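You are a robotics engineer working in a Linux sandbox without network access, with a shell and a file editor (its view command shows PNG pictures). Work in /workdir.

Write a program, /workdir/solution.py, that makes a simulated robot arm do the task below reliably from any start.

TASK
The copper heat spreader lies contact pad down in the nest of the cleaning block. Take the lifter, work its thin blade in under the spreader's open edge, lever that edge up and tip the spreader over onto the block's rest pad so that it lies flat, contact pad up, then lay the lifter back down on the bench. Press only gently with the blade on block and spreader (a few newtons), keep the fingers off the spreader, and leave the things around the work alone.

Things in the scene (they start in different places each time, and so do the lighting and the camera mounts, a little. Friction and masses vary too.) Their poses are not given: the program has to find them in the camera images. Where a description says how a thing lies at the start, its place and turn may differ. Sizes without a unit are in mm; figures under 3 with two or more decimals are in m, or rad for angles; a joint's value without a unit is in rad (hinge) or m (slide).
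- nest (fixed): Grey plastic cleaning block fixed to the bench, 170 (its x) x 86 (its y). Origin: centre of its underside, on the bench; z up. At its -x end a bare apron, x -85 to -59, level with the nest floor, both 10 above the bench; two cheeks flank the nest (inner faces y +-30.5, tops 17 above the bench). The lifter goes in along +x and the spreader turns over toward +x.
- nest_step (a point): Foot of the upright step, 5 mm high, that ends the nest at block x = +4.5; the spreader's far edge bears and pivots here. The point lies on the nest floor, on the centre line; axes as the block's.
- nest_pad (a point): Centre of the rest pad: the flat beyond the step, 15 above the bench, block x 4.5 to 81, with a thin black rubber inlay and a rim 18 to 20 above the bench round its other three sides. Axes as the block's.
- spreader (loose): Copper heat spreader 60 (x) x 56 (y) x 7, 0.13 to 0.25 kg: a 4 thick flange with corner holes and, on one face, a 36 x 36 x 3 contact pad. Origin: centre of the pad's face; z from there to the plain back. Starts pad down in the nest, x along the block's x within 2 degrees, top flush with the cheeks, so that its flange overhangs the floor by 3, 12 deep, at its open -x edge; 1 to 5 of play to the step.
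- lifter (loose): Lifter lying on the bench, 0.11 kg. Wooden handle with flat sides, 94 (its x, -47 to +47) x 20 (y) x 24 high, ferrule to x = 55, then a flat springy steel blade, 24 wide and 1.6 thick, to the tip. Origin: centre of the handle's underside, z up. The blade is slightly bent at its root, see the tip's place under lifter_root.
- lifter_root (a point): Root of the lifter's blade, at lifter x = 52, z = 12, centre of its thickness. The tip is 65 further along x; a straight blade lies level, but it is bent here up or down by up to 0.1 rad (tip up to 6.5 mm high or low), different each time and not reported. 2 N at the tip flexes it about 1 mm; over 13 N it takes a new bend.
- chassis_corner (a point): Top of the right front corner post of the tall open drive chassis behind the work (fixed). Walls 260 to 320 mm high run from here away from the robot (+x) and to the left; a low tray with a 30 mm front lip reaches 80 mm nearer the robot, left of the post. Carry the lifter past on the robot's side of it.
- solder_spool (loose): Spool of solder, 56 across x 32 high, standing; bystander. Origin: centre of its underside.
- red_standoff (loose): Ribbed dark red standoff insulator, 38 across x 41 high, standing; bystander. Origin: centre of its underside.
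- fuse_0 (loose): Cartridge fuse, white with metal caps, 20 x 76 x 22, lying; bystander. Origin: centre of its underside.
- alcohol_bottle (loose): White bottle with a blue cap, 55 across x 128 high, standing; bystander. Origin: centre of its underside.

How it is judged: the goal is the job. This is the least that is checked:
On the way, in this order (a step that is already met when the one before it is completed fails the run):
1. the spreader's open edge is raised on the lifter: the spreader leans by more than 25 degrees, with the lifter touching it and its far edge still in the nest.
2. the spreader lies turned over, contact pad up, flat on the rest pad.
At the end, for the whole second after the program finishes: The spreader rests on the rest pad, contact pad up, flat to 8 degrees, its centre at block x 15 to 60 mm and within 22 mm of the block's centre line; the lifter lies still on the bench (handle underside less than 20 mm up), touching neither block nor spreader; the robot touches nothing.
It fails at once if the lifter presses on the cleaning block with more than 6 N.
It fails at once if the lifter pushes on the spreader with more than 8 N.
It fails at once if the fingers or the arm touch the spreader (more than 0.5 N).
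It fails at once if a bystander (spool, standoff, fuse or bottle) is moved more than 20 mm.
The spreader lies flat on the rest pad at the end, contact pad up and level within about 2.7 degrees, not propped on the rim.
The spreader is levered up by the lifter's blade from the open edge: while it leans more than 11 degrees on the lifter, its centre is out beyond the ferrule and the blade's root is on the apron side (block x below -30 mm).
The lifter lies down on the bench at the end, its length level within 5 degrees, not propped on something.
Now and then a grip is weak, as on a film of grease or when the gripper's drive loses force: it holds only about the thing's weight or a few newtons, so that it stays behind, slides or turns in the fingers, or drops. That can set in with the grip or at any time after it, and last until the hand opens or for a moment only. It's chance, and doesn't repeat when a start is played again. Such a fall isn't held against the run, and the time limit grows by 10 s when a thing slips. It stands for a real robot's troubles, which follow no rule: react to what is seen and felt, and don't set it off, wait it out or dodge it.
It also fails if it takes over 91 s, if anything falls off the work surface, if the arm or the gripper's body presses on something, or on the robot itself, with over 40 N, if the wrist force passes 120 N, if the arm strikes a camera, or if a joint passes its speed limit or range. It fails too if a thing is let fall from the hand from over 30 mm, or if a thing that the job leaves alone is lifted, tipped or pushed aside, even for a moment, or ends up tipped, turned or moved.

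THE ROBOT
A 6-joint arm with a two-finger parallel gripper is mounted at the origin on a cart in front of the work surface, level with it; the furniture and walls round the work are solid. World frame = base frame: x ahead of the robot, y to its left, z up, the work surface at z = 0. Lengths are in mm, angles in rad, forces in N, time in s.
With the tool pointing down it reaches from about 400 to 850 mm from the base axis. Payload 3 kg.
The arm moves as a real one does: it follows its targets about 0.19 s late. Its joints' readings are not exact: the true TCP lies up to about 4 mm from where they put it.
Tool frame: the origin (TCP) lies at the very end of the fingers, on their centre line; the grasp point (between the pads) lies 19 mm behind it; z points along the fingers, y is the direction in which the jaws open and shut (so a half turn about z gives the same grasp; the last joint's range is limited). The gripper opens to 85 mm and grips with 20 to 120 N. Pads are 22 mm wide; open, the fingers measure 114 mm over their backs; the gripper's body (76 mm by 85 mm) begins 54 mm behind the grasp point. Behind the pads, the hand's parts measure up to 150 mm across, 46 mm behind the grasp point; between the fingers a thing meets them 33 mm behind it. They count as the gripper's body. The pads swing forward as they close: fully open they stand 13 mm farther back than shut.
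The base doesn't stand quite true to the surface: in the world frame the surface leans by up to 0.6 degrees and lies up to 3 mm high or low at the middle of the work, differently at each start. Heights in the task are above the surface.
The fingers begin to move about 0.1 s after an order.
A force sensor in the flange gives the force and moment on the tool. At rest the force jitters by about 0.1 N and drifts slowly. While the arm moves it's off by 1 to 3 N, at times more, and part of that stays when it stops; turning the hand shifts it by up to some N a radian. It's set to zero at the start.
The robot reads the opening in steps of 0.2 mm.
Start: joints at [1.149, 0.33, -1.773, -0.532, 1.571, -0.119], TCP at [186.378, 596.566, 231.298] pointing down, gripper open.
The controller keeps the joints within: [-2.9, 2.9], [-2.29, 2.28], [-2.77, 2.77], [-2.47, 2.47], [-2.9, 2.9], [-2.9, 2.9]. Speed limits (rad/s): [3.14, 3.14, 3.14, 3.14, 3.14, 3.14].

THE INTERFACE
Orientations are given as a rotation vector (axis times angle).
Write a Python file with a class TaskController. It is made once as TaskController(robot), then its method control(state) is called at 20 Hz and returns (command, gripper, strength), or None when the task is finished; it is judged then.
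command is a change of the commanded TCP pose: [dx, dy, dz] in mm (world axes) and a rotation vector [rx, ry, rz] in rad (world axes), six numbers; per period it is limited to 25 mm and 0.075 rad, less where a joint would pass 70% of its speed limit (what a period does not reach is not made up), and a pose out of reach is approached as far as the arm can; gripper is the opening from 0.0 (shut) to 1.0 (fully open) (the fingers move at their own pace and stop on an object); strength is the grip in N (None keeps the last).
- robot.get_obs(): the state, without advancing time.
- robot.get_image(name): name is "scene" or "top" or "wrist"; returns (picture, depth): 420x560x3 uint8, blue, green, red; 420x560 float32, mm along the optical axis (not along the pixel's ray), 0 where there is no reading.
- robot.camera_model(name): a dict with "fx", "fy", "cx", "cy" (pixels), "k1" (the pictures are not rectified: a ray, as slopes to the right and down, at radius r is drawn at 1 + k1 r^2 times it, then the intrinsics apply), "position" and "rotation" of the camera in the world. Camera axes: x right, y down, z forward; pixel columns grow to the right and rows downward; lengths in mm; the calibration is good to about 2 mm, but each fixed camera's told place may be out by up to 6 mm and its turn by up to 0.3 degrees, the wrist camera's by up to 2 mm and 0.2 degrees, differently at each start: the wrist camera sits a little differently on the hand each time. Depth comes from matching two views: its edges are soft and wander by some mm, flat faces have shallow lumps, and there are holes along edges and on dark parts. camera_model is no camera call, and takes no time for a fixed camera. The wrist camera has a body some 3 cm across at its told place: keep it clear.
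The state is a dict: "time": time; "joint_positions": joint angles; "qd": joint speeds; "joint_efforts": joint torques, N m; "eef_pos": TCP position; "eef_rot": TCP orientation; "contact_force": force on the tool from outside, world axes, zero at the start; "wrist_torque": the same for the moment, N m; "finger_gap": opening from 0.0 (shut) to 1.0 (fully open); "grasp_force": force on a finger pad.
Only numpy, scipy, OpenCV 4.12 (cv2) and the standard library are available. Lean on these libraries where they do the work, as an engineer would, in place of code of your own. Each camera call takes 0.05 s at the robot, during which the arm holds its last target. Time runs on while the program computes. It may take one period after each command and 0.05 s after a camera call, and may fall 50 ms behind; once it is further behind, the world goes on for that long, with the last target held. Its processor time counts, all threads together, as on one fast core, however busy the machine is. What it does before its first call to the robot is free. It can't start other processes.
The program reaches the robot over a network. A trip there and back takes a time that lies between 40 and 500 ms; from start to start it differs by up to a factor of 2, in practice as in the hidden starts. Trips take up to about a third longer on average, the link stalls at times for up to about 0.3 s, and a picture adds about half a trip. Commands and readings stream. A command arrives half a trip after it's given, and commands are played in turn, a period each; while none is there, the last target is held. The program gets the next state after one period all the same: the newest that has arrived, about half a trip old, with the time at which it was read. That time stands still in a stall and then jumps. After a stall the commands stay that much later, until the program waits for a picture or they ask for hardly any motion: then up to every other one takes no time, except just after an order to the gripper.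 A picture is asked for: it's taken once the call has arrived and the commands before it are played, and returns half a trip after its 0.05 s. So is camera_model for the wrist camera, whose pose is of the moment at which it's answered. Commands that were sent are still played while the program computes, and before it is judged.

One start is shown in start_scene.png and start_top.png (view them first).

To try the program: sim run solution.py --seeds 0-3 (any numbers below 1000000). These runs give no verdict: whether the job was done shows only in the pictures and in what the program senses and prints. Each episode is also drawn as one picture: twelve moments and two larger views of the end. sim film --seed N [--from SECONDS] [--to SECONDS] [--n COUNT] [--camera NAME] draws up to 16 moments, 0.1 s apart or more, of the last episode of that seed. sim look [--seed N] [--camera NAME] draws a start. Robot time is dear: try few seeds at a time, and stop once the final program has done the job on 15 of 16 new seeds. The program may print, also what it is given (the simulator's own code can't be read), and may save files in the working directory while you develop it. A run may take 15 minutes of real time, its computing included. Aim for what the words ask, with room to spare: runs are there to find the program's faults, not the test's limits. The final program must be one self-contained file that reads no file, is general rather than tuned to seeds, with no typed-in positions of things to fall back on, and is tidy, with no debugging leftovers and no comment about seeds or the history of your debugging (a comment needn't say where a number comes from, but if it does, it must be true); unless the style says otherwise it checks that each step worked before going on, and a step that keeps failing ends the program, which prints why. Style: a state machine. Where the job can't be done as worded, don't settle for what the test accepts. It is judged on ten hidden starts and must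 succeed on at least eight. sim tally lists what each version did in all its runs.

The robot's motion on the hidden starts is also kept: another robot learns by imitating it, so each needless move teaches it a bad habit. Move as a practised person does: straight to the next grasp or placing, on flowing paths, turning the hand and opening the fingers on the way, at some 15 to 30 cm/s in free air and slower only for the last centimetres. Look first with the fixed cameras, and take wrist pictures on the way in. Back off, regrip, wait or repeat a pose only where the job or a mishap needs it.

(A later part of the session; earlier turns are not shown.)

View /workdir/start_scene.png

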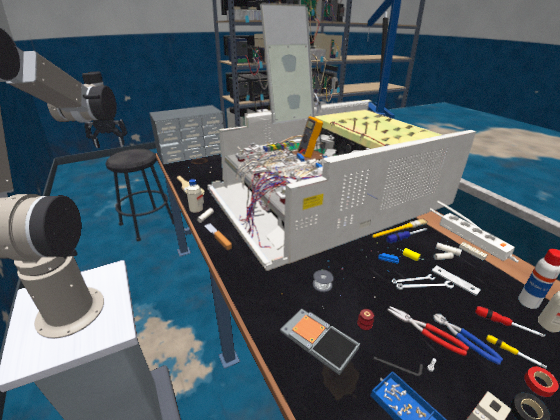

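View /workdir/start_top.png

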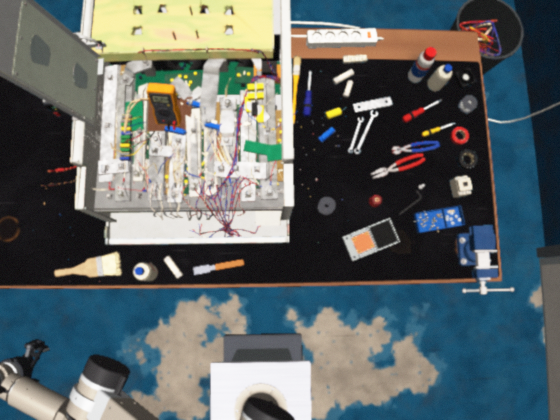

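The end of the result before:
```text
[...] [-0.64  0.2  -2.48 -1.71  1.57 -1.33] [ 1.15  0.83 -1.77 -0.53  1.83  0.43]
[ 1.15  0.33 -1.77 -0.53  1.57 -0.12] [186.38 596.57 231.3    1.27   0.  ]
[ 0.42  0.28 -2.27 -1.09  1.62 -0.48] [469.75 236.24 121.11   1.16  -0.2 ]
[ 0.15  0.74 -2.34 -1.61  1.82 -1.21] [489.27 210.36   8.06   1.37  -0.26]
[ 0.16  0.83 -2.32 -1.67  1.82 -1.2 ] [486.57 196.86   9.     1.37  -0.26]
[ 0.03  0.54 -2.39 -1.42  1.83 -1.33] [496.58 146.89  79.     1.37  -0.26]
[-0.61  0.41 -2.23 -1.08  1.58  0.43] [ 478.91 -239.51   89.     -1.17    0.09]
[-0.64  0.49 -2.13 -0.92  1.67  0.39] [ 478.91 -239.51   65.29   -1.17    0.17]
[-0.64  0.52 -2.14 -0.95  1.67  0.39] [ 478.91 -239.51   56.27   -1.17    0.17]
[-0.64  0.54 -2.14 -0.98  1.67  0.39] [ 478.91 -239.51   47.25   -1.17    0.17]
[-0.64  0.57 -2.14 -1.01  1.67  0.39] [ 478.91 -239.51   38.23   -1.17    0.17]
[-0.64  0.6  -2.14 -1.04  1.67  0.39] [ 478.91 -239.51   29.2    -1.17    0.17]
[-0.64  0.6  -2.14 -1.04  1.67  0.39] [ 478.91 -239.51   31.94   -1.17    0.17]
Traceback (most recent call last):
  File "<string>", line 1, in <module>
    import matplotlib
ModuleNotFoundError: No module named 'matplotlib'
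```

```bash
cd /workdir; cat > solution.py <<'E'
"""Turn the heat spreader over with the lifter, then lay the lifter down.

A pose is [x, y, z, heading, pitch] of the TCP. The hand frame has x toward the wrist
camera (and the blade), y to the left and z up the fingers; positive pitch dips the blade.
Lengths are in mm, angles in rad, forces in N.
"""
from dataclasses import dataclass
from functools import lru_cache
from itertools import product

import cv2
import numpy as np
from scipy import ndimage
from scipy.interpolate import BSpline
from scipy.optimize import least_squares, minimize
from scipy.spatial.transform import Rotation

# Robot
PERIOD = 0.05
FULL_GAP = 85.0
FINGER_THICKNESS = 14.5
WRIST_OFFSET = 74.2             # sideways offset of the wrist from the plane of the arm
WRIST_RANGE = 2.86              # usable range of the last joint
TOOL_FROM_HAND = Rotation.from_rotvec([np.pi, 0, 0])
FREE_SPEED = 260.0
ACCELERATION = 550.0
TURN_RADIUS = 195.0             # path length that one radian of turning counts for

# Lifter, in its own frame
HANDLE_END, HANDLE_HALF_WIDTH, HANDLE_HEIGHT = 47.0, 10.0, 24.0
ROOT_X, ROOT_Z = 52.0, 12.0
BLADE_LENGTH, BLADE_HALF_WIDTH, BLADE_THICKNESS = 65.0, 12.0, 1.6
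TIP_X = ROOT_X + BLADE_LENGTH

# Block and spreader, in the block's frame
BLOCK_HALF_LENGTH, BLOCK_HALF_WIDTH = 85.0, 43.0
FLOOR_Z, STEP_X, RIM_X = 10.0, 4.5, 81.0
SPREADER_HALF_LENGTH, FLANGE_THICKNESS = 30.0, 4.0

# Technique
GRIP = 90.0
GRASP_X, GRASP_Z = 28.0, 5.0    # TCP in the lifter's frame
OPEN_GAP = 36.0
LOOK_HEIGHT = 85.0
CARRY_HEIGHT = 60.0
HOVER = (-53.0, 34.0)           # blade tip over the block while both are measured (x, z)
BLADE_SLOPE = np.radians(24)
PRESS = 0.6                     # flex of the blade as it slides on the nest floor
LEVER_RADIUS = 52.5             # from the pivot to the middle of the overhanging flange
LEVER_END = np.radians(108)
MAX_TRIES = 4


class GiveUp(Exception):
    """The job cannot be finished; the message says why."""


class LifterLost(Exception):
    """The fingers no longer hold the lifter."""


# ------------------------------------------------------------------------------ geometry

def turn(heading, pitch=0.0):
    return Rotation.from_euler("ZY", np.stack(np.broadcast_arrays(heading, pitch), -1))


def wrap(angle):
    return (angle + np.pi) % (2 * np.pi) - np.pi


def raised(pose, height):
    return pose + [0, 0, height, 0, 0]


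def grid(*axes):
    return np.stack(np.meshgrid(*axes, indexing="ij"), -1).reshape(-1, len(axes)).astype(float)


@dataclass
class Frame:
    origin: np.ndarray
    heading: float
    pitch: float = 0.0

    def world(self, points):
        return np.asarray(points, float) @ turn(self.heading, self.pitch).as_matrix().T + self.origin

    def local(self, points):
        return (points - self.origin) @ turn(self.heading, self.pitch).as_matrix()


def fit_plane(points, tolerance):
    """Coefficients (a, b, c) of z = a x + b y + c, fitted with outliers left out."""
    points = points[::max(1, len(points) // 4000)]
    design = np.c_[points[:, :2], np.ones(len(points))]
    residual = points[:, 2] - np.median(points[:, 2])
    for factor in (4, 2, 1, 1):
        keep = np.abs(residual) <= max(factor * tolerance, np.median(np.abs(residual)))
        plane = np.linalg.lstsq(design[keep], points[keep, 2], rcond=None)[0]
        residual = points[:, 2] - design @ plane
    return plane


def plane_z(plane, points):
    return points[..., 0] * plane[0] + points[..., 1] * plane[1] + plane[2]


def reachable_heading(position, heading):
    """The heading nearest to the wanted one that the last joint's range allows."""
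    base = np.arctan2(position[1], position[0]) - np.arcsin(WRIST_OFFSET / np.hypot(*position[:2]))
    return base + np.clip(wrap(heading - base), -WRIST_RANGE, WRIST_RANGE)


# -------------------------------------------------------------------------------- motion

def curve(corners, count=200):
    """Smooth path of poses from the first corner to the last that rounds the others."""
    degree = min(2, len(corners) - 1)
    knots = np.r_[[0] * degree, np.linspace(0, 1, len(corners) - degree + 1), [1] * degree]
    return BSpline(knots, np.array(corners, float), degree)(np.linspace(0, 1, count))


def path_lengths(path):
    step = np.diff(path, axis=0)
    length = np.maximum(np.linalg.norm(step[:, :3], axis=1),
                        TURN_RADIUS * np.linalg.norm(step[:, 3:], axis=1))
    return np.r_[0, np.cumsum(length + 1e-6)]


def timed(path, speed=FREE_SPEED, leave=None, arrive=None):
    """One pose per period along the path; `leave` and `arrive` are speeds near its ends."""
    along = path_lengths(path)
    limit = np.full(len(path), speed, float)
    for slow, distance in ((leave, along), (arrive, along[-1] - along)):
        if slow:
            limit = np.minimum(limit, slow + 5 * np.maximum(distance - 6, 0))
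    limit[[0, -1]] = 0
    reach = limit[None] ** 2 + 2 * ACCELERATION * np.abs(along[:, None] - along[None])
    pace = np.sqrt(reach.min(axis=1))
    times = np.r_[0, np.cumsum(2 * np.diff(along) / (pace[1:] + pace[:-1]))]
    ticks = np.arange(-PERIOD, times[-1] + 3 * PERIOD, PERIOD)
    poses = np.stack([np.interp(ticks, times, column) for column in path.T], -1)
    return ndimage.uniform_filter1d(poses, 3, axis=0, mode="nearest")[1:]


# ---------------------------------------------------------------------------- perception

@lru_cache
def pixel_rays(fx, fy, cx, cy, k1, rows, columns):
    pixels = grid(np.arange(rows), np.arange(columns))[:, ::-1].copy()
    slopes = cv2.undistortPoints(pixels[:, None], np.array([[fx, 0, cx], [0, fy, cy], [0, 0, 1]]),
                                 np.array([k1, 0, 0, 0]))
    return np.dstack([slopes.reshape(rows, columns, 2), np.ones((rows, columns))])


class View:
    """A picture with its depth as world points."""

    def __init__(self, picture, depth, model):
        self.picture, self.depth, self.model = picture, depth, model
        self.axes = Rotation.from_rotvec(model["rotation"]).as_matrix()
        rays = pixel_rays(*(float(model[key]) for key in ("fx", "fy", "cx", "cy", "k1")), *depth.shape)
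        self.points = (rays * depth[..., None]) @ self.axes.T + model["position"]
        self.valid = depth > 0
        hsv = cv2.cvtColor(picture, cv2.COLOR_BGR2HSV)
        self.orange = cv2.inRange(hsv, (4, 75, 80), (27, 255, 255)) > 0
        self.brightness = hsv[..., 2]

    def sample(self, layer, points):
        """Values of a picture layer where world points are drawn; NaN outside the picture."""
        model = self.model
        seen = (points - model["position"]) @ self.axes
        slopes = seen[..., :2] / seen[..., 2:]
        slopes = slopes * (1 + model["k1"] * np.sum(slopes ** 2, -1, keepdims=True))
        place = [slopes[..., 1] * model["fy"] + model["cy"], slopes[..., 0] * model["fx"] + model["cx"]]
        return ndimage.map_coordinates(layer, place, output=float, order=1, cval=np.nan)

    def bench_points(self):
        dark = self.brightness < 90
        return self.points[self.valid & dark & (np.abs(self.points[..., 2]) < 22)
                           & (self.points[..., 0] > HeightMap.LOW[0])]

    def orange_things(self, bench, highest):
        """Yields (frame at the centre, length, width, points) of each orange thing on the bench."""
        height = self.points[..., 2] - plane_z(bench, self.points)
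        inside = np.all((self.points[..., :2] > HeightMap.LOW) & (self.points[..., :2] < HeightMap.HIGH), -1)
        mask = self.orange & self.valid & inside & (height > 7) & (height < highest)
        labels, _ = ndimage.label(mask)
        for label in np.flatnonzero(np.bincount(labels[mask]) >= 80):
            points = self.points[labels == label]
            mean = points.mean(0)
            axis = np.linalg.eigh(np.cov(points[:, :2].T))[1][:, 1]
            frame = Frame(mean, np.arctan2(axis[1], axis[0]))
            low, high = np.percentile(frame.local(points)[:, :2], [0.5, 99.5], axis=0)
            frame.origin = frame.world([*(low + high) / 2, 0])
            yield frame, *(high - low), points


def find_lifter(view, bench):
    """The lifter's frame, or None."""
    found = [(abs(length - 92) + 2 * abs(width - 19), frame, points)
             for frame, length, width, points in view.orange_things(bench, 70)
             if 78 < length < 106 and 12 < width < 30]
    if not found:
        return None
    _, frame, points = min(found, key=lambda item: item[0])
    top = frame.local(points)
    top = top[(np.abs(top[:, 0]) < 38) & (np.abs(top[:, 1]) < 6)]
    slope, height = np.polyfit(top[:, 0], top[:, 2], 1)
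    origin = frame.world([0, 0, height - HANDLE_HEIGHT])
    whiteness = view.picture.min(axis=2)

    def steel(lifter):
        def white(xs, ys):
            return np.mean(np.nan_to_num(view.sample(whiteness, lifter.world(grid(xs, ys, [ROOT_Z + 3])))))
        blade = np.arange(65, 105, 4)
        return white([51, 53, 55], [-3, 0, 3]) + white(blade, [-6, 0, 6]) - white(blade, [-22, 22])

    return max(Frame(origin, frame.heading, -np.arctan(slope)),
               Frame(origin, wrap(frame.heading + np.pi), np.arctan(slope)), key=steel)


def find_block(view, bench):
    """The block's frame, from matching its bright and dark parts round the spreader, or None."""
    places = grid(np.arange(-90, 91, 2.5), np.arange(-47.5, 48, 2.5), [16])
    x, y = places[:, 0], np.abs(places[:, 1])
    inlay = (x > 7) & (x < RIM_X - 1) & (y < 38)
    bright = (np.abs(x) < BLOCK_HALF_LENGTH) & (y < BLOCK_HALF_WIDTH) & ~inlay
    layer = cv2.GaussianBlur(view.brightness.astype(np.float32), (0, 0), 0.7)

    def frame_of(guess):
        return Frame(np.r_[guess[:2], plane_z(bench, guess)], guess[2] / 100)

    def mismatch(guess):
        return -np.corrcoef(np.nan_to_num(view.sample(layer, frame_of(guess).world(places))), bright)[0, 1]

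    guesses = [np.r_[frame.origin[:2] + 28 * np.array([np.cos(heading), np.sin(heading)]), 100 * heading]
               for frame, length, width, _ in view.orange_things(bench, 35) if 45 < width and length < 85
               for heading in np.radians(np.arange(-180, 180, 6))]
    if not guesses:
        return None
    start = min(guesses, key=mismatch)
    best = minimize(mismatch, start, method="Nelder-Mead",
                    options=dict(initial_simplex=start + 3 * np.eye(4, 3), xatol=0.2, fatol=1e-3))
    return frame_of(best.x) if best.fun < -0.5 else None


def find_spreader(view, block):
    """Centre of the copper seen on the block, in the block's frame, or None."""
    points = block.local(view.points[view.orange & view.valid])
    x, y, z = points.T
    handle = (x < -25) & (z > 28)
    points = points[(x > -80) & (x < 95) & (np.abs(y) < 50) & (z > 5) & (z < 85) & ~handle]
    return np.percentile(points, [10, 90], axis=0).mean(0) if len(points) > 100 else None


def refine_block(view, block):
    """The block's frame from the height and outline of its apron in a wrist view, or None."""
    local = block.local(view.points)
    near = view.valid & (np.abs(local[..., 0] + 75) < 45) & (np.abs(local[..., 1]) < 75)
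    bench = near & (view.brightness < 90) & (np.abs(local[..., 2]) < 9)
    if bench.sum() < 500:
        return None
    level = np.median(local[bench][:, 2])
    apron = near & ~view.orange & (np.abs(local[..., 2] - level - FLOOR_Z) < 2)
    apron = ndimage.binary_erosion(ndimage.binary_closing(apron), iterations=4)
    if apron.sum() < 300:
        return None
    block = Frame(block.world([0, 0, np.median(local[apron][:, 2]) - FLOOR_Z]), block.heading)
    threshold = 0.6 * np.median(view.brightness[bench]) + 0.4 * np.median(view.brightness[apron])
    in_front = cv2.dilate((view.valid & (local[..., 2] > level + 24)).astype(np.uint8), np.ones((9, 9)))

    back = grid([-BLOCK_HALF_LENGTH], np.arange(-39, 40, 1.5), [FLOOR_Z - 0.5])
    sides = grid(np.arange(-81, -61, 1.0), [-BLOCK_HALF_WIDTH, BLOCK_HALF_WIDTH], [FLOOR_Z - 0.5])
    outline = np.r_[back, sides]
    normals = np.r_[np.tile([-1.0, 0, 0], (len(back), 1)), np.sign(sides) * [0, 1, 0]]
    known_heading = block.heading
    for reach in (14, 3):
        offsets = np.arange(-reach, reach, 0.2)
        probes = block.world(outline[:, None] + offsets[:, None] * normals[:, None])
        value = view.sample(view.brightness, probes)
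        value[view.sample(in_front, probes) > 0] = np.nan
        edge = (value[:, :-5] > threshold) & (value[:, 1:-4] <= threshold) & (value[:, 5:] <= threshold)
        hit = edge.any(axis=1)
        if min(hit[:len(back)].sum(), hit[len(back):].sum()) < 5:
            return None
        seen = probes[hit, edge[hit].argmax(axis=1)]

        def misfit(guess):
            frame = Frame(np.r_[guess[:2], block.origin[2]], guess[2])
            gaps = np.sum((frame.local(seen) - outline[hit]) * normals[hit], axis=1)
            return np.r_[gaps, 30 * (guess[2] - known_heading)]

        fit = least_squares(misfit, np.r_[block.origin[:2], block.heading], loss="soft_l1", f_scale=0.3)
        block = Frame(np.r_[fit.x[:2], block.origin[2]], fit.x[2])
    return block if np.median(np.abs(fit.fun)) < 0.7 else None


@dataclass
class Hold:
    """How the lifter sits in the hand."""
    lifter: Frame           # in the hand frame
    bend: float = 0.0       # of the blade against the handle, tip down positive

    def corner(self):
        """Lower right corner of the blade's tip, in the hand frame."""
        blade = Frame(np.array([ROOT_X, 0, ROOT_Z]), 0.0, self.bend)
        return self.lifter.world(blade.world([BLADE_LENGTH, -BLADE_HALF_WIDTH, -BLADE_THICKNESS / 2]))

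    def slope(self):
        return self.lifter.pitch + self.bend


def measure_hold(view, hand):
    """How the lifter sits in the hand, from a wrist view, or None if it is not seen there."""
    local = hand.local(view.points)
    x, y, z = np.moveaxis(local, -1, 0)
    wood = view.valid & view.orange & (np.abs(y) < 16) & (np.abs(x) < 70) & (z > -4) & (z < 45)
    if wood.sum() < 1500:
        return None
    middle = np.percentile(y[wood], [2, 98]).mean()
    end = np.percentile(x[wood], 99)
    top = wood & (np.abs(y - middle) < 5) & (x < end - 8)
    if top.sum() < 300:
        return None
    slope, height = np.polyfit(x[top], z[top], 1)
    lifter = Frame(np.array([0, middle, height]), 0.0, -np.arctan(slope))
    end = np.percentile(lifter.local(local[wood])[:, 0], 98)
    lifter.origin = lifter.world([end - HANDLE_END, 0, -HANDLE_HEIGHT])

    x, y, z = np.moveaxis(lifter.local(local), -1, 0)
    blade = (view.valid & ~view.orange & (x > 68) & (x < TIP_X - 4) & (np.abs(y) < 8)
             & (np.abs(z - ROOT_Z) < 3 + 0.14 * (x - ROOT_X)))
    if blade.sum() < 600:
        return None
    plane = fit_plane(np.c_[x[blade], y[blade], z[blade]], 0.6)
    root = plane_z(plane, np.array([ROOT_X, 0])) - BLADE_THICKNESS / 2
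    lifter.origin = lifter.world([0, 0, root - ROOT_Z])
    return Hold(lifter, -np.arctan(plane[0]))


# ----------------------------------------------------------------------------- clearance

def spheres(radius, xs, ys, zs):
    centres = grid(xs, ys, zs)
    return np.c_[centres, np.full(len(centres), radius)]


def finger_spheres(gap):
    radius = FINGER_THICKNESS / 2
    return spheres(radius, [-5, 0, 5], [-gap / 2 - radius, gap / 2 + radius], [7, 18, 30])


def hand_spheres(gap):
    """Spheres (x, y, z, radius) that cover fingers, linkage, body, wrist and camera."""
    return np.r_[finger_spheres(gap),
                 spheres(16, [0], [-gap / 2 - 22, gap / 2 + 22], [48]),
                 spheres(21, [0], [-50, -25, 0, 25, 50], [70, 92]),
                 spheres(46, [0], [0], [115, 145, 175, 205]),
                 spheres(55, [0], [0], [235, 265]),
                 spheres(22, [69], [9], [148])]


def lifter_spheres(lifter, blade=True):
    body = spheres(12, np.arange(-38, 48, 12), [0], [ROOT_Z])
    if blade:
        body = np.r_[body, spheres(6, np.arange(62, 114, 10), [-7, 7], [ROOT_Z])]
    return np.c_[lifter.world(body[:, :3]), body[:, 3]]


class HeightMap:
    """What stands on the bench, as distances to its outline at a stack of heights."""
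    LOW, HIGH = np.array([360, -620]), np.array([860, 640])     # the arm's working area
    LEVELS = np.array([9, 16, 23, 30, 38, 48, 62, 85, 110, 135, 170, 220, 275, 340])

    def __init__(self, points, bench, cell):
        self.bench, self.cell, self.shift = bench, cell, np.zeros(2)
        self.shape = tuple(((self.HIGH - self.LOW) / cell).astype(int))
        heights = np.zeros(self.shape)
        np.maximum.at(heights, self.cells(points), points[:, 2] - plane_z(bench, points))
        heights[[0, -1]] = heights[:, [0, -1]] = 0
        self.distances = np.stack([self.distance_to(heights > level) for level in self.LEVELS[:-1]], -1)

    def distance_to(self, mask):
        return self.cell * np.minimum(cv2.distanceTransform((~mask).astype(np.uint8), cv2.DIST_L2, 5), 1e3)

    def cells(self, points):
        index = np.rint((points[..., :2] - self.shift - self.LOW) / self.cell).astype(int)
        return tuple(np.clip(index[..., axis], 0, self.shape[axis] - 1) for axis in (0, 1))

    def clearance(self, poses, body):
        """Least distance between things on the bench and a body of spheres, for each pose."""
        poses = np.atleast_2d(poses)
        centres = body[:, :3] @ turn(poses[:, 3], poses[:, 4]).as_matrix().transpose(0, 2, 1) + poses[:, None, :3]
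        above = np.maximum((centres[..., 2] - plane_z(self.bench, centres))[..., None] - self.LEVELS[1:], 0)
        outside = np.maximum(self.LOW[0] - centres[..., :1], 0)
        distance = np.hypot(self.distances[self.cells(centres)] + outside, above).min(axis=-1)
        return (distance - body[:, 3]).min(axis=-1)


def under_lifter(points, lifter, margin):
    x, y, z = np.moveaxis(lifter.local(points), -1, 0)
    return ((x > -HANDLE_END - margin) & (x < TIP_X + margin) & (z < 40)
            & (np.abs(y) < BLADE_HALF_WIDTH + margin))


def solid_points(view, step):
    """Mask of the depth readings that are not smeared across an edge by more than `step`."""
    depth = np.where(view.valid, view.depth, np.nan)
    high = cv2.dilate(np.nan_to_num(depth, nan=0.0), np.ones((3, 3)))
    low = cv2.erode(np.nan_to_num(depth, nan=1e5), np.ones((3, 3)))
    return view.valid & ((high - low < step) | (view.depth - low < step / 8))


class Surroundings(HeightMap):
    """Height map from the top view, without the lifter, and where the bench is bare."""

    def __init__(self, view, bench, lifter):
        smooth = View(view.picture, cv2.medianBlur(view.depth, 3), view.model)
        points = smooth.points[solid_points(smooth, 60)]
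        super().__init__(points[~under_lifter(points, lifter, 7)], bench, 4.0)
        places = grid(*map(np.arange, self.shape)) * self.cell + self.LOW
        places = np.c_[places, plane_z(bench, places)]
        dark = view.sample(view.brightness, places) < np.median(view.brightness[view.brightness < 90]) + 35
        sunken = view.sample((view.valid & (view.points[..., 2] < -40)).astype(np.uint8), places) > 0
        bare = (dark | under_lifter(places, lifter, 9)) & ~sunken
        self.bare = self.distance_to(ndimage.binary_opening(~bare.reshape(self.shape), np.ones((2, 2))))

    def best_path(self, options, body, margin):
        """The shortest of the paths through the given corners that keeps the margin."""
        def cost(corners):
            path = curve(corners, 36)
            room = self.clearance(path, body)
            wanted = np.minimum(margin, np.interp(np.arange(36), [0, 8, 27, 35], [room[0], margin, margin, room[-1]]))
            return path_lengths(path)[-1] + 40 * max(0.0, np.max(wanted - room))
        return curve(min(options, key=cost))


# ---------------------------------------------------------------------------- controller

class TaskController:
    """State machine. Each state is a generator of target poses that returns the next state."""

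    def __init__(self, robot):
        self.robot = robot
        self.state = None
        self.pose = None            # commanded
        self.gap = FULL_GAP         # commanded
        self.strength = GRIP
        self.hold = None            # set while the lifter is in the hand
        self.turned_over = False
        self.tries = {}
        self.bench_points = []
        self.steps = self.run()

    def control(self, state):
        self.state = state
        if self.pose is None:
            self.pose = self.measured_pose()
        target = next(self.steps, None)
        if target is None:
            return None
        rotation = turn(*target[3:]) * turn(*self.pose[3:]).inv()
        command = np.r_[target[:3] - self.pose[:3], rotation.as_rotvec()]
        self.pose = np.array(target)
        return command, self.gap / FULL_GAP, self.strength

    def run(self):
        step = self.survey
        try:
            while step:
                self.enter(step.__name__)
                try:
                    step = yield from step()
                except LifterLost:
                    step = self.search
        except GiveUp as reason:
            print(f"Stopped: {reason}")

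    def enter(self, name):
        self.tries[name] = self.tries.get(name, 0) + 1
        if self.tries[name] > MAX_TRIES + 2 * (name in ("look_at_lifter", "lay_down", "approach")):
            raise GiveUp(f"the step '{name}' was needed too often")

    # ---- sensing

    def measured_pose(self):
        heading, pitch, _ = (Rotation.from_rotvec(self.state["eef_rot"]) * TOOL_FROM_HAND).as_euler("ZYX")
        return np.r_[self.state["eef_pos"], heading, pitch]

    def measured_gap(self):
        return self.state["finger_gap"] * FULL_GAP

    def fixed_view(self, name):
        return View(*self.robot.get_image(name), self.robot.camera_model(name))

    def wrist_view(self):
        """A wrist view and the hand's frame at its time."""
        picture, depth = self.robot.get_image("wrist")
        self.state = self.robot.get_obs()
        tool = Rotation.from_rotvec(self.state["eef_rot"])
        model = dict(self.wrist_mount, position=self.state["eef_pos"] + tool.apply(self.wrist_mount["position"]),
                     rotation=(tool * Rotation.from_rotvec(self.wrist_mount["rotation"])).as_rotvec())
        pose = self.measured_pose()
        return View(picture, depth, model), Frame(pose[:3], *pose[3:])

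    def update_bench(self, view, hand):
        """Fits the bench's plane, in the arm's own coordinates, to all wrist views so far."""
        points = view.bench_points()
        points = points[np.linalg.norm(points - hand.origin, axis=1) < 200]
        if len(points) > 500:
            self.bench_points.append(points[::len(points) // 500])
            self.bench = self.around.bench = fit_plane(np.concatenate(self.bench_points), 1.5)

    # ---- moving

    def follow(self, poses, alarm=None):
        """Plays the poses; returns False if the alarm cut them short."""
        for pose in poses:
            if self.hold and self.measured_gap() < HANDLE_HALF_WIDTH:
                raise LifterLost
            if alarm and alarm():
                return False
            yield pose
        return True

    def wait(self, seconds):
        return (yield from self.follow([self.pose] * round(seconds / PERIOD)))

    def force_alarm(self, limit):
        start = self.state["contact_force"].copy()
        return lambda: np.linalg.norm(self.state["contact_force"] - start) > limit

    def transfer(self, goal, lead_in=(), lead_out=(), **pace):
        """Moves to the goal by the shortest clear way, past optional first and last corners."""
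        first, last = [self.pose, *lead_in], [*lead_out, goal]
        body = hand_spheres(self.gap)
        if self.hold:
            body = np.r_[body, lifter_spheres(self.hold.lifter)]
        options = [first + last]
        for share, nearer, higher in product((0.3, 0.7), (0, 35, 70, 110), (0, 50, 110)):
            via = first[-1] + share * (last[0] - first[-1])
            via[0] = max(via[0] - nearer, min(via[0], HeightMap.LOW[0] + 75))
            via[2] += higher
            options.append(first + [via] + last)
        yield from self.follow(timed(self.around.best_path(options, body, 22), **pace))

    def over(self, place, height):
        return np.r_[place[:2], plane_z(self.bench, place) + height]

    def look_pose(self, lifter, height=LOOK_HEIGHT):
        place = self.over(lifter.world([GRASP_X - 12, 0, 0]), height)
        return np.r_[place, reachable_heading(place, lifter.heading), 0]

    def blade_pose(self, x, z):
        """Pose with the leading corner of the blade at block (x, z), set for levering."""
        heading, pitch = self.block.heading + self.skew, BLADE_SLOPE - self.hold.slope()
        sideways = np.interp(self.skew, [0, 0.2], [-BLADE_HALF_WIDTH, -8])
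        return np.r_[self.block.world([x, sideways, z]) - turn(heading, pitch).apply(self.hold.corner()),
                     heading, pitch]

    # ---- planning

    def plan_grasp(self, nearby):
        """Grasp pose, as near the blade as the things beside the handle allow, and its opening."""
        lifter = self.lifter
        heading = reachable_heading(lifter.world([GRASP_X, 0, 0]), lifter.heading)
        askew = abs(wrap(heading - lifter.heading))
        options = grid(np.arange(GRASP_X, -1, -4), [0, -2, 2, -4, 4], [GRASP_Z])
        poses = np.c_[lifter.world(options), np.tile([heading, lifter.pitch], (len(options), 1))]
        gap = OPEN_GAP + 30 * askew
        room = np.minimum(nearby.clearance(poses, finger_spheres(gap)), 3)
        best = np.argmax(room - 0.08 * (GRASP_X - options[:, 0]) - 0.2 * np.abs(options[:, 1]))
        return poses[best], gap, Hold(Frame(-options[best] * [1, 0, 1], 0.0))

    def plan_withdrawal(self, nearby, grasp, hold):
        """Shortest slide along the bench that brings the blade out from under anything."""
        directions = [np.array([-1.0, 0]), -np.array([np.cos(grasp[3]), np.sin(grasp[3])])]
        slides = np.array([np.r_[distance * direction, 0, 0, 0]
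                           for distance in range(0, 84, 3) for direction in directions])
        body = lifter_spheres(hold.lifter)
        blade = body[:, 3] < HANDLE_HALF_WIDTH
        free = ((nearby.clearance(grasp + slides, body[blade]) > 6)
                & (nearby.clearance(grasp + slides, body[~blade]) > 0))
        return slides[np.argmax(free)]

    def plan_skew(self):
        """Least angle between lifter and block that keeps hand and handle off the chassis."""
        body = np.r_[hand_spheres(2 * HANDLE_HALF_WIDTH), lifter_spheres(self.hold.lifter, blade=False)]
        body = body[body[:, 0] < self.hold.lifter.origin[0] + 40]
        skews, rooms = np.radians(np.arange(0, 51, 5)), []
        for self.skew in skews:
            poses = [self.blade_pose(*place) for place in ((-66, FLOOR_Z), (-66, 60), HOVER, (-30, 50))]
            rooms.append(self.around.clearance(poses, body).min())
        self.skew = skews[np.argmax(np.minimum(rooms, 14) - 3 * skews)]

    def plan_resting_pose(self):
        """The nearest pose that lays the lifter on bare bench with room all round."""
        lifter = self.hold.lifter
        spots = grid(np.arange(-200, 201, 12), np.arange(-120, 361, 12), [0], [-0.3, 0, 0.3], [0])
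        poses = np.r_[self.pose[:2], 0, self.block.heading, 0] + spots
        poses = poses[(np.hypot(*poses[:, :2].T) > 450) & (np.hypot(*poses[:, :2].T) < 750)]
        poses[:, 2] = plane_z(self.bench, poses) - lifter.origin[2]
        axis = lifter.world(grid(np.linspace(-HANDLE_END, TIP_X, 9), [0], [0]))
        under = axis @ turn(poses[:, 3]).as_matrix().transpose(0, 2, 1) + poses[:, None, :3]
        bare = self.around.bare[self.around.cells(under)].min(axis=1)
        cost = np.linalg.norm(poses[:, :2] - self.pose[:2], axis=1) + 60 * np.abs(poses[:, 3] - self.pose[3])
        cost += 25 * np.maximum(42 - bare, 0)
        short_list = np.argsort(cost)[:300]
        room = self.around.clearance(poses[short_list], hand_spheres(OPEN_GAP + 8))
        best = short_list[np.argmin(cost[short_list] + 25 * np.maximum(18 - room, 0))]
        if bare[best] < 22:
            raise GiveUp("there is no free place on the bench for the lifter")
        return poses[best]

    # ---- states

    def survey(self):
        """Finds lifter, block, spreader and obstacles with the fixed cameras."""
        top = self.fixed_view("top")
        self.bench = fit_plane(top.bench_points(), 5)
        self.lifter, self.block = find_lifter(top, self.bench), find_block(top, self.bench)
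        if self.lifter is None or self.block is None:
            print("The top camera does not show both lifter and block.")
            return self.survey
        self.around = Surroundings(top, self.bench, self.lifter)
        self.spreader = find_spreader(top, self.block)
        self.scene_block = Frame(self.block.origin, self.block.heading)
        seen = find_spreader(self.fixed_view("scene"), self.scene_block)
        if seen is None or self.spreader is None:
            print("The spreader is not seen on the block.")
            return self.survey
        self.spreader[2] = FLOOR_Z + 7
        self.scene_block.origin = self.block.world(seen - self.spreader)

        mount = self.robot.camera_model("wrist")
        self.state = self.robot.get_obs()
        to_tool = Rotation.from_rotvec(self.state["eef_rot"]).inv()
        self.wrist_mount = dict(mount, position=to_tool.apply(mount["position"] - self.state["eef_pos"]),
                                rotation=(to_tool * Rotation.from_rotvec(mount["rotation"])).as_rotvec())
        self.aligned = False
        yield self.pose
        return self.approach

    def approach(self):
        self.gap = OPEN_GAP
        yield from self.transfer(self.look_pose(self.lifter))
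        return self.look_at_lifter

    def look_at_lifter(self):
        """Measures the lifter and what lies close round it with the wrist camera."""
        yield from self.wait(0.2)
        view, hand = self.wrist_view()
        self.update_bench(view, hand)
        lifter = find_lifter(view, self.bench)
        if lifter is None:
            return self.search
        if not self.aligned:
            shift = (lifter.origin - self.lifter.origin)[:2]
            self.around.shift = shift
            self.block.origin = self.over(self.block.origin[:2] + shift, 0)
            self.aligned = True
        self.lifter = lifter
        goal = self.look_pose(lifter)
        if np.linalg.norm(goal[:2] - self.pose[:2]) > 35 or abs(goal[3] - self.pose[3]) > 0.5:
            return self.approach
        points = view.points[solid_points(view, 12)][::2]
        low = points[:, 2] < hand.origin[2] - 20
        nearby = HeightMap(points[low & ~under_lifter(points, lifter, 2.5)], self.bench, 1.5)
        self.grasp_pose, self.gap, self.planned_hold = self.plan_grasp(nearby)
        self.slide = self.plan_withdrawal(nearby, self.grasp_pose, self.planned_hold)
        return self.grasp

    def grasp(self):
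        goal = self.grasp_pose
        path = curve([self.pose, raised(goal, 55), raised(goal, 25), goal])
        if (yield from self.follow(timed(path, 180, arrive=45), self.force_alarm(15))):
            yield from self.wait(0.1)
            self.gap, self.strength = 0.0, GRIP
            yield from self.follow([self.pose] * 30, lambda: self.state["grasp_force"] > 0.7 * GRIP)
            if abs(self.measured_gap() - 19) < 2.5 and self.state["grasp_force"] > 0.7 * GRIP:
                self.hold = self.planned_hold
                return self.carry
        print("The handle is not held firmly; opening to grasp again.")
        yield from self.let_go()
        return self.look_at_lifter

    def let_go(self):
        """Opens the fingers and rises to where the wrist camera sees the lifter."""
        self.hold, self.gap = None, OPEN_GAP
        yield from self.wait(0.35)
        above = np.r_[self.over(self.pose, LOOK_HEIGHT), self.pose[3], 0]
        above[:2] -= 12 * np.array([np.cos(above[3]), np.sin(above[3])])
        yield from self.follow(timed(curve([self.pose, raised(self.pose, 45), above]), 200, leave=70))

    def carry(self):
        """Frees and lifts the lifter, and brings its blade over the spreader's open edge."""
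        free = self.pose + self.slide
        lead_in = [raised(self.pose, 2), raised(free, 2), raised(free + self.slide / 8, 2)] if self.slide.any() else []
        lead_in += [raised(free, 25), np.r_[self.over(free, CARRY_HEIGHT + 10), free[3:]]]
        if self.turned_over:
            self.lead_in = lead_in
            return self.lay_down
        self.plan_skew()
        hover = self.blade_pose(*HOVER)
        yield from self.transfer(hover, lead_in, [raised(self.blade_pose(HOVER[0] - 25, HOVER[1]), 22)],
                                 leave=60, arrive=50)
        return self.aim

    def aim(self):
        """Measures blade and block in one wrist view, and checks that the grip has held."""
        yield from self.wait(0.35)
        view, hand = self.wrist_view()
        self.update_bench(view, hand)
        hold = measure_hold(view, hand)
        if (hold is None or abs(hold.lifter.pitch - self.hold.lifter.pitch) > 0.06
                or np.linalg.norm(hold.lifter.origin - self.hold.lifter.origin) > 6
                or self.state["grasp_force"] < 0.5 * GRIP):
            print("The lifter has slipped in the fingers; laying it down to grasp again.")
            self.lead_in = [raised(self.pose, 30)]
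            return self.lay_down
        self.hold = hold
        block = refine_block(view, self.block)
        if block is None:
            print("The apron's outline is not seen; looking from farther in.")
            yield from self.follow(timed(curve([self.pose, self.pose + np.r_[turn(self.pose[3]).apply([12, 0, 5]), 0, 0]])))
            return self.aim
        self.block = block
        return self.insert

    def insert(self):
        """Sets the tip down on the apron and slides it in under the flange."""
        start = min(self.spreader[0] - SPREADER_HALF_LENGTH - 7, -64)
        floor = FLOOR_Z - PRESS
        corners = [(start - 3, HOVER[1] - 8), (start - 2, floor + 4), (start - 1.5, floor), (start + 1, floor)]
        path = curve([self.pose] + [self.blade_pose(*corner) for corner in corners])
        yield from self.follow(timed(path, 70, arrive=12))
        yield from self.wait(1.0)
        path = curve([self.pose, self.blade_pose(STEP_X - LEVER_RADIUS - 0.7, floor)])
        if (yield from self.follow(timed(path, 16), self.force_alarm(5))):
            return self.lever
        print("The blade meets resistance; backing out.")
        return self.back_out

    def lever(self):
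        """Carries the tip round the spreader's pivot at the step until the spreader tips over."""
        angles = np.linspace(np.radians(8), LEVER_END, 12)
        xs = STEP_X - FLANGE_THICKNESS * np.sin(angles) - LEVER_RADIUS * np.cos(angles) - 0.7
        zs = FLOOR_Z + LEVER_RADIUS * np.sin(angles) - 1.4
        path = curve([self.pose] + [self.blade_pose(x, z) for x, z in zip(xs, zs)])
        if not (yield from self.follow(timed(path, 55, leave=25), self.force_alarm(6))):
            print("The blade meets resistance; backing out.")
            return self.back_out
        yield from self.wait(0.4)
        if self.check_spreader():
            self.lead_in = []
            return self.lay_down
        print("The spreader has not turned over; backing out.")
        return self.back_out

    def check_spreader(self):
        """Finds the spreader with the scene camera; True if it lies on the rest pad."""
        centre = find_spreader(self.fixed_view("scene"), self.scene_block)
        if centre is not None:
            self.spreader = centre
            self.turned_over = centre[0] > 15 and centre[2] < 27
        return self.turned_over

    def back_out(self):
        """Draws the blade clear of the spreader and decides how to go on."""
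        hand = Frame(self.pose[:3], *self.pose[3:])
        height = self.block.local(hand.world(self.hold.corner()))[2]
        clear = self.blade_pose(-70, max(height + 25, HOVER[1] + 10))
        yield from self.follow(timed(curve([self.pose, self.blade_pose(-72, height + 3), clear]), 70))
        if self.check_spreader():
            self.lead_in = [raised(self.pose, 30)]
            return self.lay_down
        if self.spreader[0] > -20 or self.spreader[2] > 27:
            raise GiveUp("the spreader lies neither in the nest nor on the rest pad")
        self.lead_in = [raised(self.pose, 30)]
        return self.lay_down

    def lay_down(self):
        """Lays the lifter on the nearest free part of the bench and lets go."""
        rest = self.plan_resting_pose()
        above = np.r_[self.over(rest, CARRY_HEIGHT + 10), rest[3:]]
        yield from self.transfer(raised(rest, 0.3), self.lead_in, [above, raised(rest, 25)], arrive=35)
        yield from self.wait(0.15)
        self.lifter = Frame(Frame(rest[:3], rest[3]).world(self.hold.lifter.origin), rest[3])
        yield from self.let_go()
        return self.confirm if self.turned_over else self.look_at_lifter

    def confirm(self):
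        """Checks that the lifter lies level on the bench, away from the block."""
        yield from self.wait(0.1)
        lifter = find_lifter(self.wrist_view()[0], self.bench)
        if lifter is None:
            return self.search
        self.lifter = lifter
        outline = self.block.local(lifter.world(grid(np.linspace(-HANDLE_END, TIP_X, 20), [-12, 12], [0])))
        on_block = np.any(np.all(np.abs(outline[:, :2]) < [BLOCK_HALF_LENGTH + 3, BLOCK_HALF_WIDTH + 3], axis=1))
        if on_block or abs(lifter.pitch) > 0.05 or lifter.origin[2] - plane_z(self.bench, lifter.origin) > 5:
            print("The lifter does not lie flat and free on the bench; taking it again.")
            return self.approach
        if self.spreader[0] + SPREADER_HALF_LENGTH > RIM_X or abs(self.spreader[1]) > 10:
            raise GiveUp("the spreader is turned over but may be propped on the rim")
        print("Done: the spreader lies turned over on the rest pad and the lifter on the bench.")
        return None

    def search(self):
        """Looks for a lifter that was dropped or is not where it was expected."""
        print("The lifter is lost; looking for it.")
        self.hold, self.gap = None, OPEN_GAP
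        place = self.measured_pose()
        above = np.r_[self.over(place, 170), self.pose[3], 0]
        yield from self.follow(timed(curve([self.pose, raised(self.pose, 40), above])))
        yield from self.wait(0.2)
        lifter = find_lifter(self.wrist_view()[0], self.bench)
        if lifter is None:
            raise GiveUp("the lifter cannot be found")
        self.lifter = lifter
        return self.approach
E
cat > dev.py <<'E'
import sys, pickle, time, builtins
sys.path.insert(0,'/workdir')
import numpy as np
import solution as S
np.set_printoptions(precision=2,suppress=True,linewidth=200)
class Rec:
    def __init__(s,r): s.r=r; s.pics=[]
    def get_obs(s): return s.r.get_obs()
    def camera_model(s,n): return s.r.camera_model(n)
    def get_image(s,n): return s.r.get_image(n)
class TaskController(S.TaskController):
    def __init__(s,robot):
        super().__init__(robot); s.log=[]; s.pics=[]; s.tag=''; s.notes=[]
    def enter(s,name):
        s.tag=name; print('%.1f'%s.state['time'],name,s.pose,end=' ')
        if name=='grasp': print('hold',s.planned_hold.lifter.origin,'slide',s.slide[:2],'shift',s.around.shift,'lifter',s.lifter,end='')
        if name=='insert': print('skew %.0f'%np.degrees(s.skew),s.hold,s.block,s.spreader,end='')
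        if name=='lay_down': print(s.spreader,end='')
        print(); super().enter(name)
    def fixed_view(s,n):
        v=super().fixed_view(n); s.pics.append((n,s.tag,v.picture,v.depth,v.model,None,getattr(s,'block',None))); return v
    def wrist_view(s):
        v,h=super().wrist_view(); s.pics.append(('wrist',s.tag,v.picture,v.depth,v.model,h,S.Frame(s.block.origin.copy(),s.block.heading))); return v,h
    def control(s,st):
        try: r=super().control(st)
        except Exception:
            import traceback; traceback.print_exc(file=sys.stdout); r=None
        tip=None
        if s.hold:
            p=s.measured_pose(); tip=s.block.local(S.Frame(p[:3],*p[3:]).world(s.hold.corner()))
        s.log.append((st,s.pose.copy(),s.tag,tip))
        if r is None:
            k='%d_%d'%tuple(np.abs(s.pics[0][4]['position'][:2]*10)); print('log',k)
            pickle.dump((s.log,s.pics,s.block),open(f'/workdir/data/r{k}.pkl','wb'))
        return r
E
cat > off.py <<'E'
import pickle,time,numpy as np,cv2
from solution import *
np.set_printoptions(precision=2,suppress=True,linewidth=200)
ims=[]
for i in range(8):
    d=pickle.load(open(f'data/c{i}.pkl','rb'))
    class R:
        def get_image(s,n): return d[n]
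        def camera_model(s,n): return d[n+'_m']
        def get_obs(s): return d['st']
    c=TaskController(R());t=time.time();c.control(d['st']);t1=time.time();c.control(d['st']);t2=time.time()
    c.hold=Hold(Frame(np.array([-28.,0,-5]),0.));c.plan_skew()
    body=np.r_[hand_spheres(20), lifter_spheres(c.hold.lifter, blade=False)]
    cl=c.around.clearance(c.blade_pose(-66,10),body[body[:,0]<12])
    c.pose=c.blade_pose(15,60);t3=time.time();rest=c.plan_resting_pose();t4=time.time()
    print(i,c.lifter.origin,round(np.degrees(c.lifter.heading)),c.block.origin,round(np.degrees(c.block.heading),1),c.spreader,c.scene_block.origin-c.block.origin,np.degrees(c.skew),cl,rest,np.array([t1-t,t2-t1,t4-t3]))
    im=np.dstack([np.clip(c.around.bare*5,0,255),(c.around.distances[...,0]==0)*160,(c.around.distances[...,9]==0)*255]).astype(np.uint8)[::-1,::-1]
    ims.append(cv2.resize(im,None,fx=3,fy=3,interpolation=0))
cv2.imwrite('o1.png',np.vstack([np.hstack(ims[k:k+2]) for k in range(0,8,2)]))
E
python3 off.py
```

View /workdir/o1.png

```text
0 [485.36 188.04  -1.86] -102 [ 526.45 -385.58   -4.21] -93.5 [-28.65   0.61  17.  ] [-7.36  2.78 -1.05] 0.0 [23.8] [ 630.69 -304.88    1.86   -1.33    0.  ] [0.25 0.02 0.01]
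1 [463.95  94.9    9.62] -68 [ 519.08 -409.77    6.76] -95.8 [-27.6    1.55  17.  ] [-5.55 -4.49 -1.5 ] 0.0 [53.32] [ 626.   -257.29   12.46   -1.67    0.  ] [0.16 0.02 0.01]
2 [469.31  80.29  -0.77] -29 [ 526.58 -196.93   -2.38] -67.4 [-29.33   0.33  17.  ] [  4.29 -11.46   4.49] 0.0 [37.96] [468.14  10.61   3.86  -1.48   0.  ] [0.19 0.02 0.01]
3 [447.59   5.98  -3.17] 71 [ 506.85 -422.54   -2.35] -78.5 [-29.56  -0.08  17.  ] [-0.18  5.91 -4.94] 0.0 [26.55] [ 569.1  -283.1     3.06   -1.37    0.  ] [0.17 0.02 0.01]
4 [447.72 -22.16  -2.63] 91 [ 519.6  -406.47   -0.75] -93.9 [-27.    -0.06  17.  ] [ 2.42 -4.26  3.33] 0.0 [24.36] [ 600.34 -289.8     3.56   -1.34    0.  ] [0.15 0.02 0.01]
5 [469.29 194.33  -1.4 ] -172 [ 476.98 -400.4    -6.08] -87.6 [-29.13  -0.    17.  ] [ 0.06 -1.36  2.49] 0.0 [44.55] [ 562.09 -283.63   -0.02   -1.53    0.  ] [0.15 0.01 0.01]
6 [458.41  15.27  -6.53] 71 [ 585.72 -246.     -4.59] -90.7 [-28.68  -0.52  17.  ] [-0.89 -6.57  4.12] 10.0 [0.79] [ 483.29 -176.23   -0.59   -1.58    0.  ] [0.15 0.02 0.01]
7 [499.07 -19.67   0.76] 99 [ 598.47 -246.25    3.01] -85.4 [-28.12  -0.56  17.  ] [ 4.91  8.2  -2.34] 50.0 [-0.21] [ 474.32 -203.5     7.87   -1.19    0.  ] [0.14 0.02 0.01]
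```

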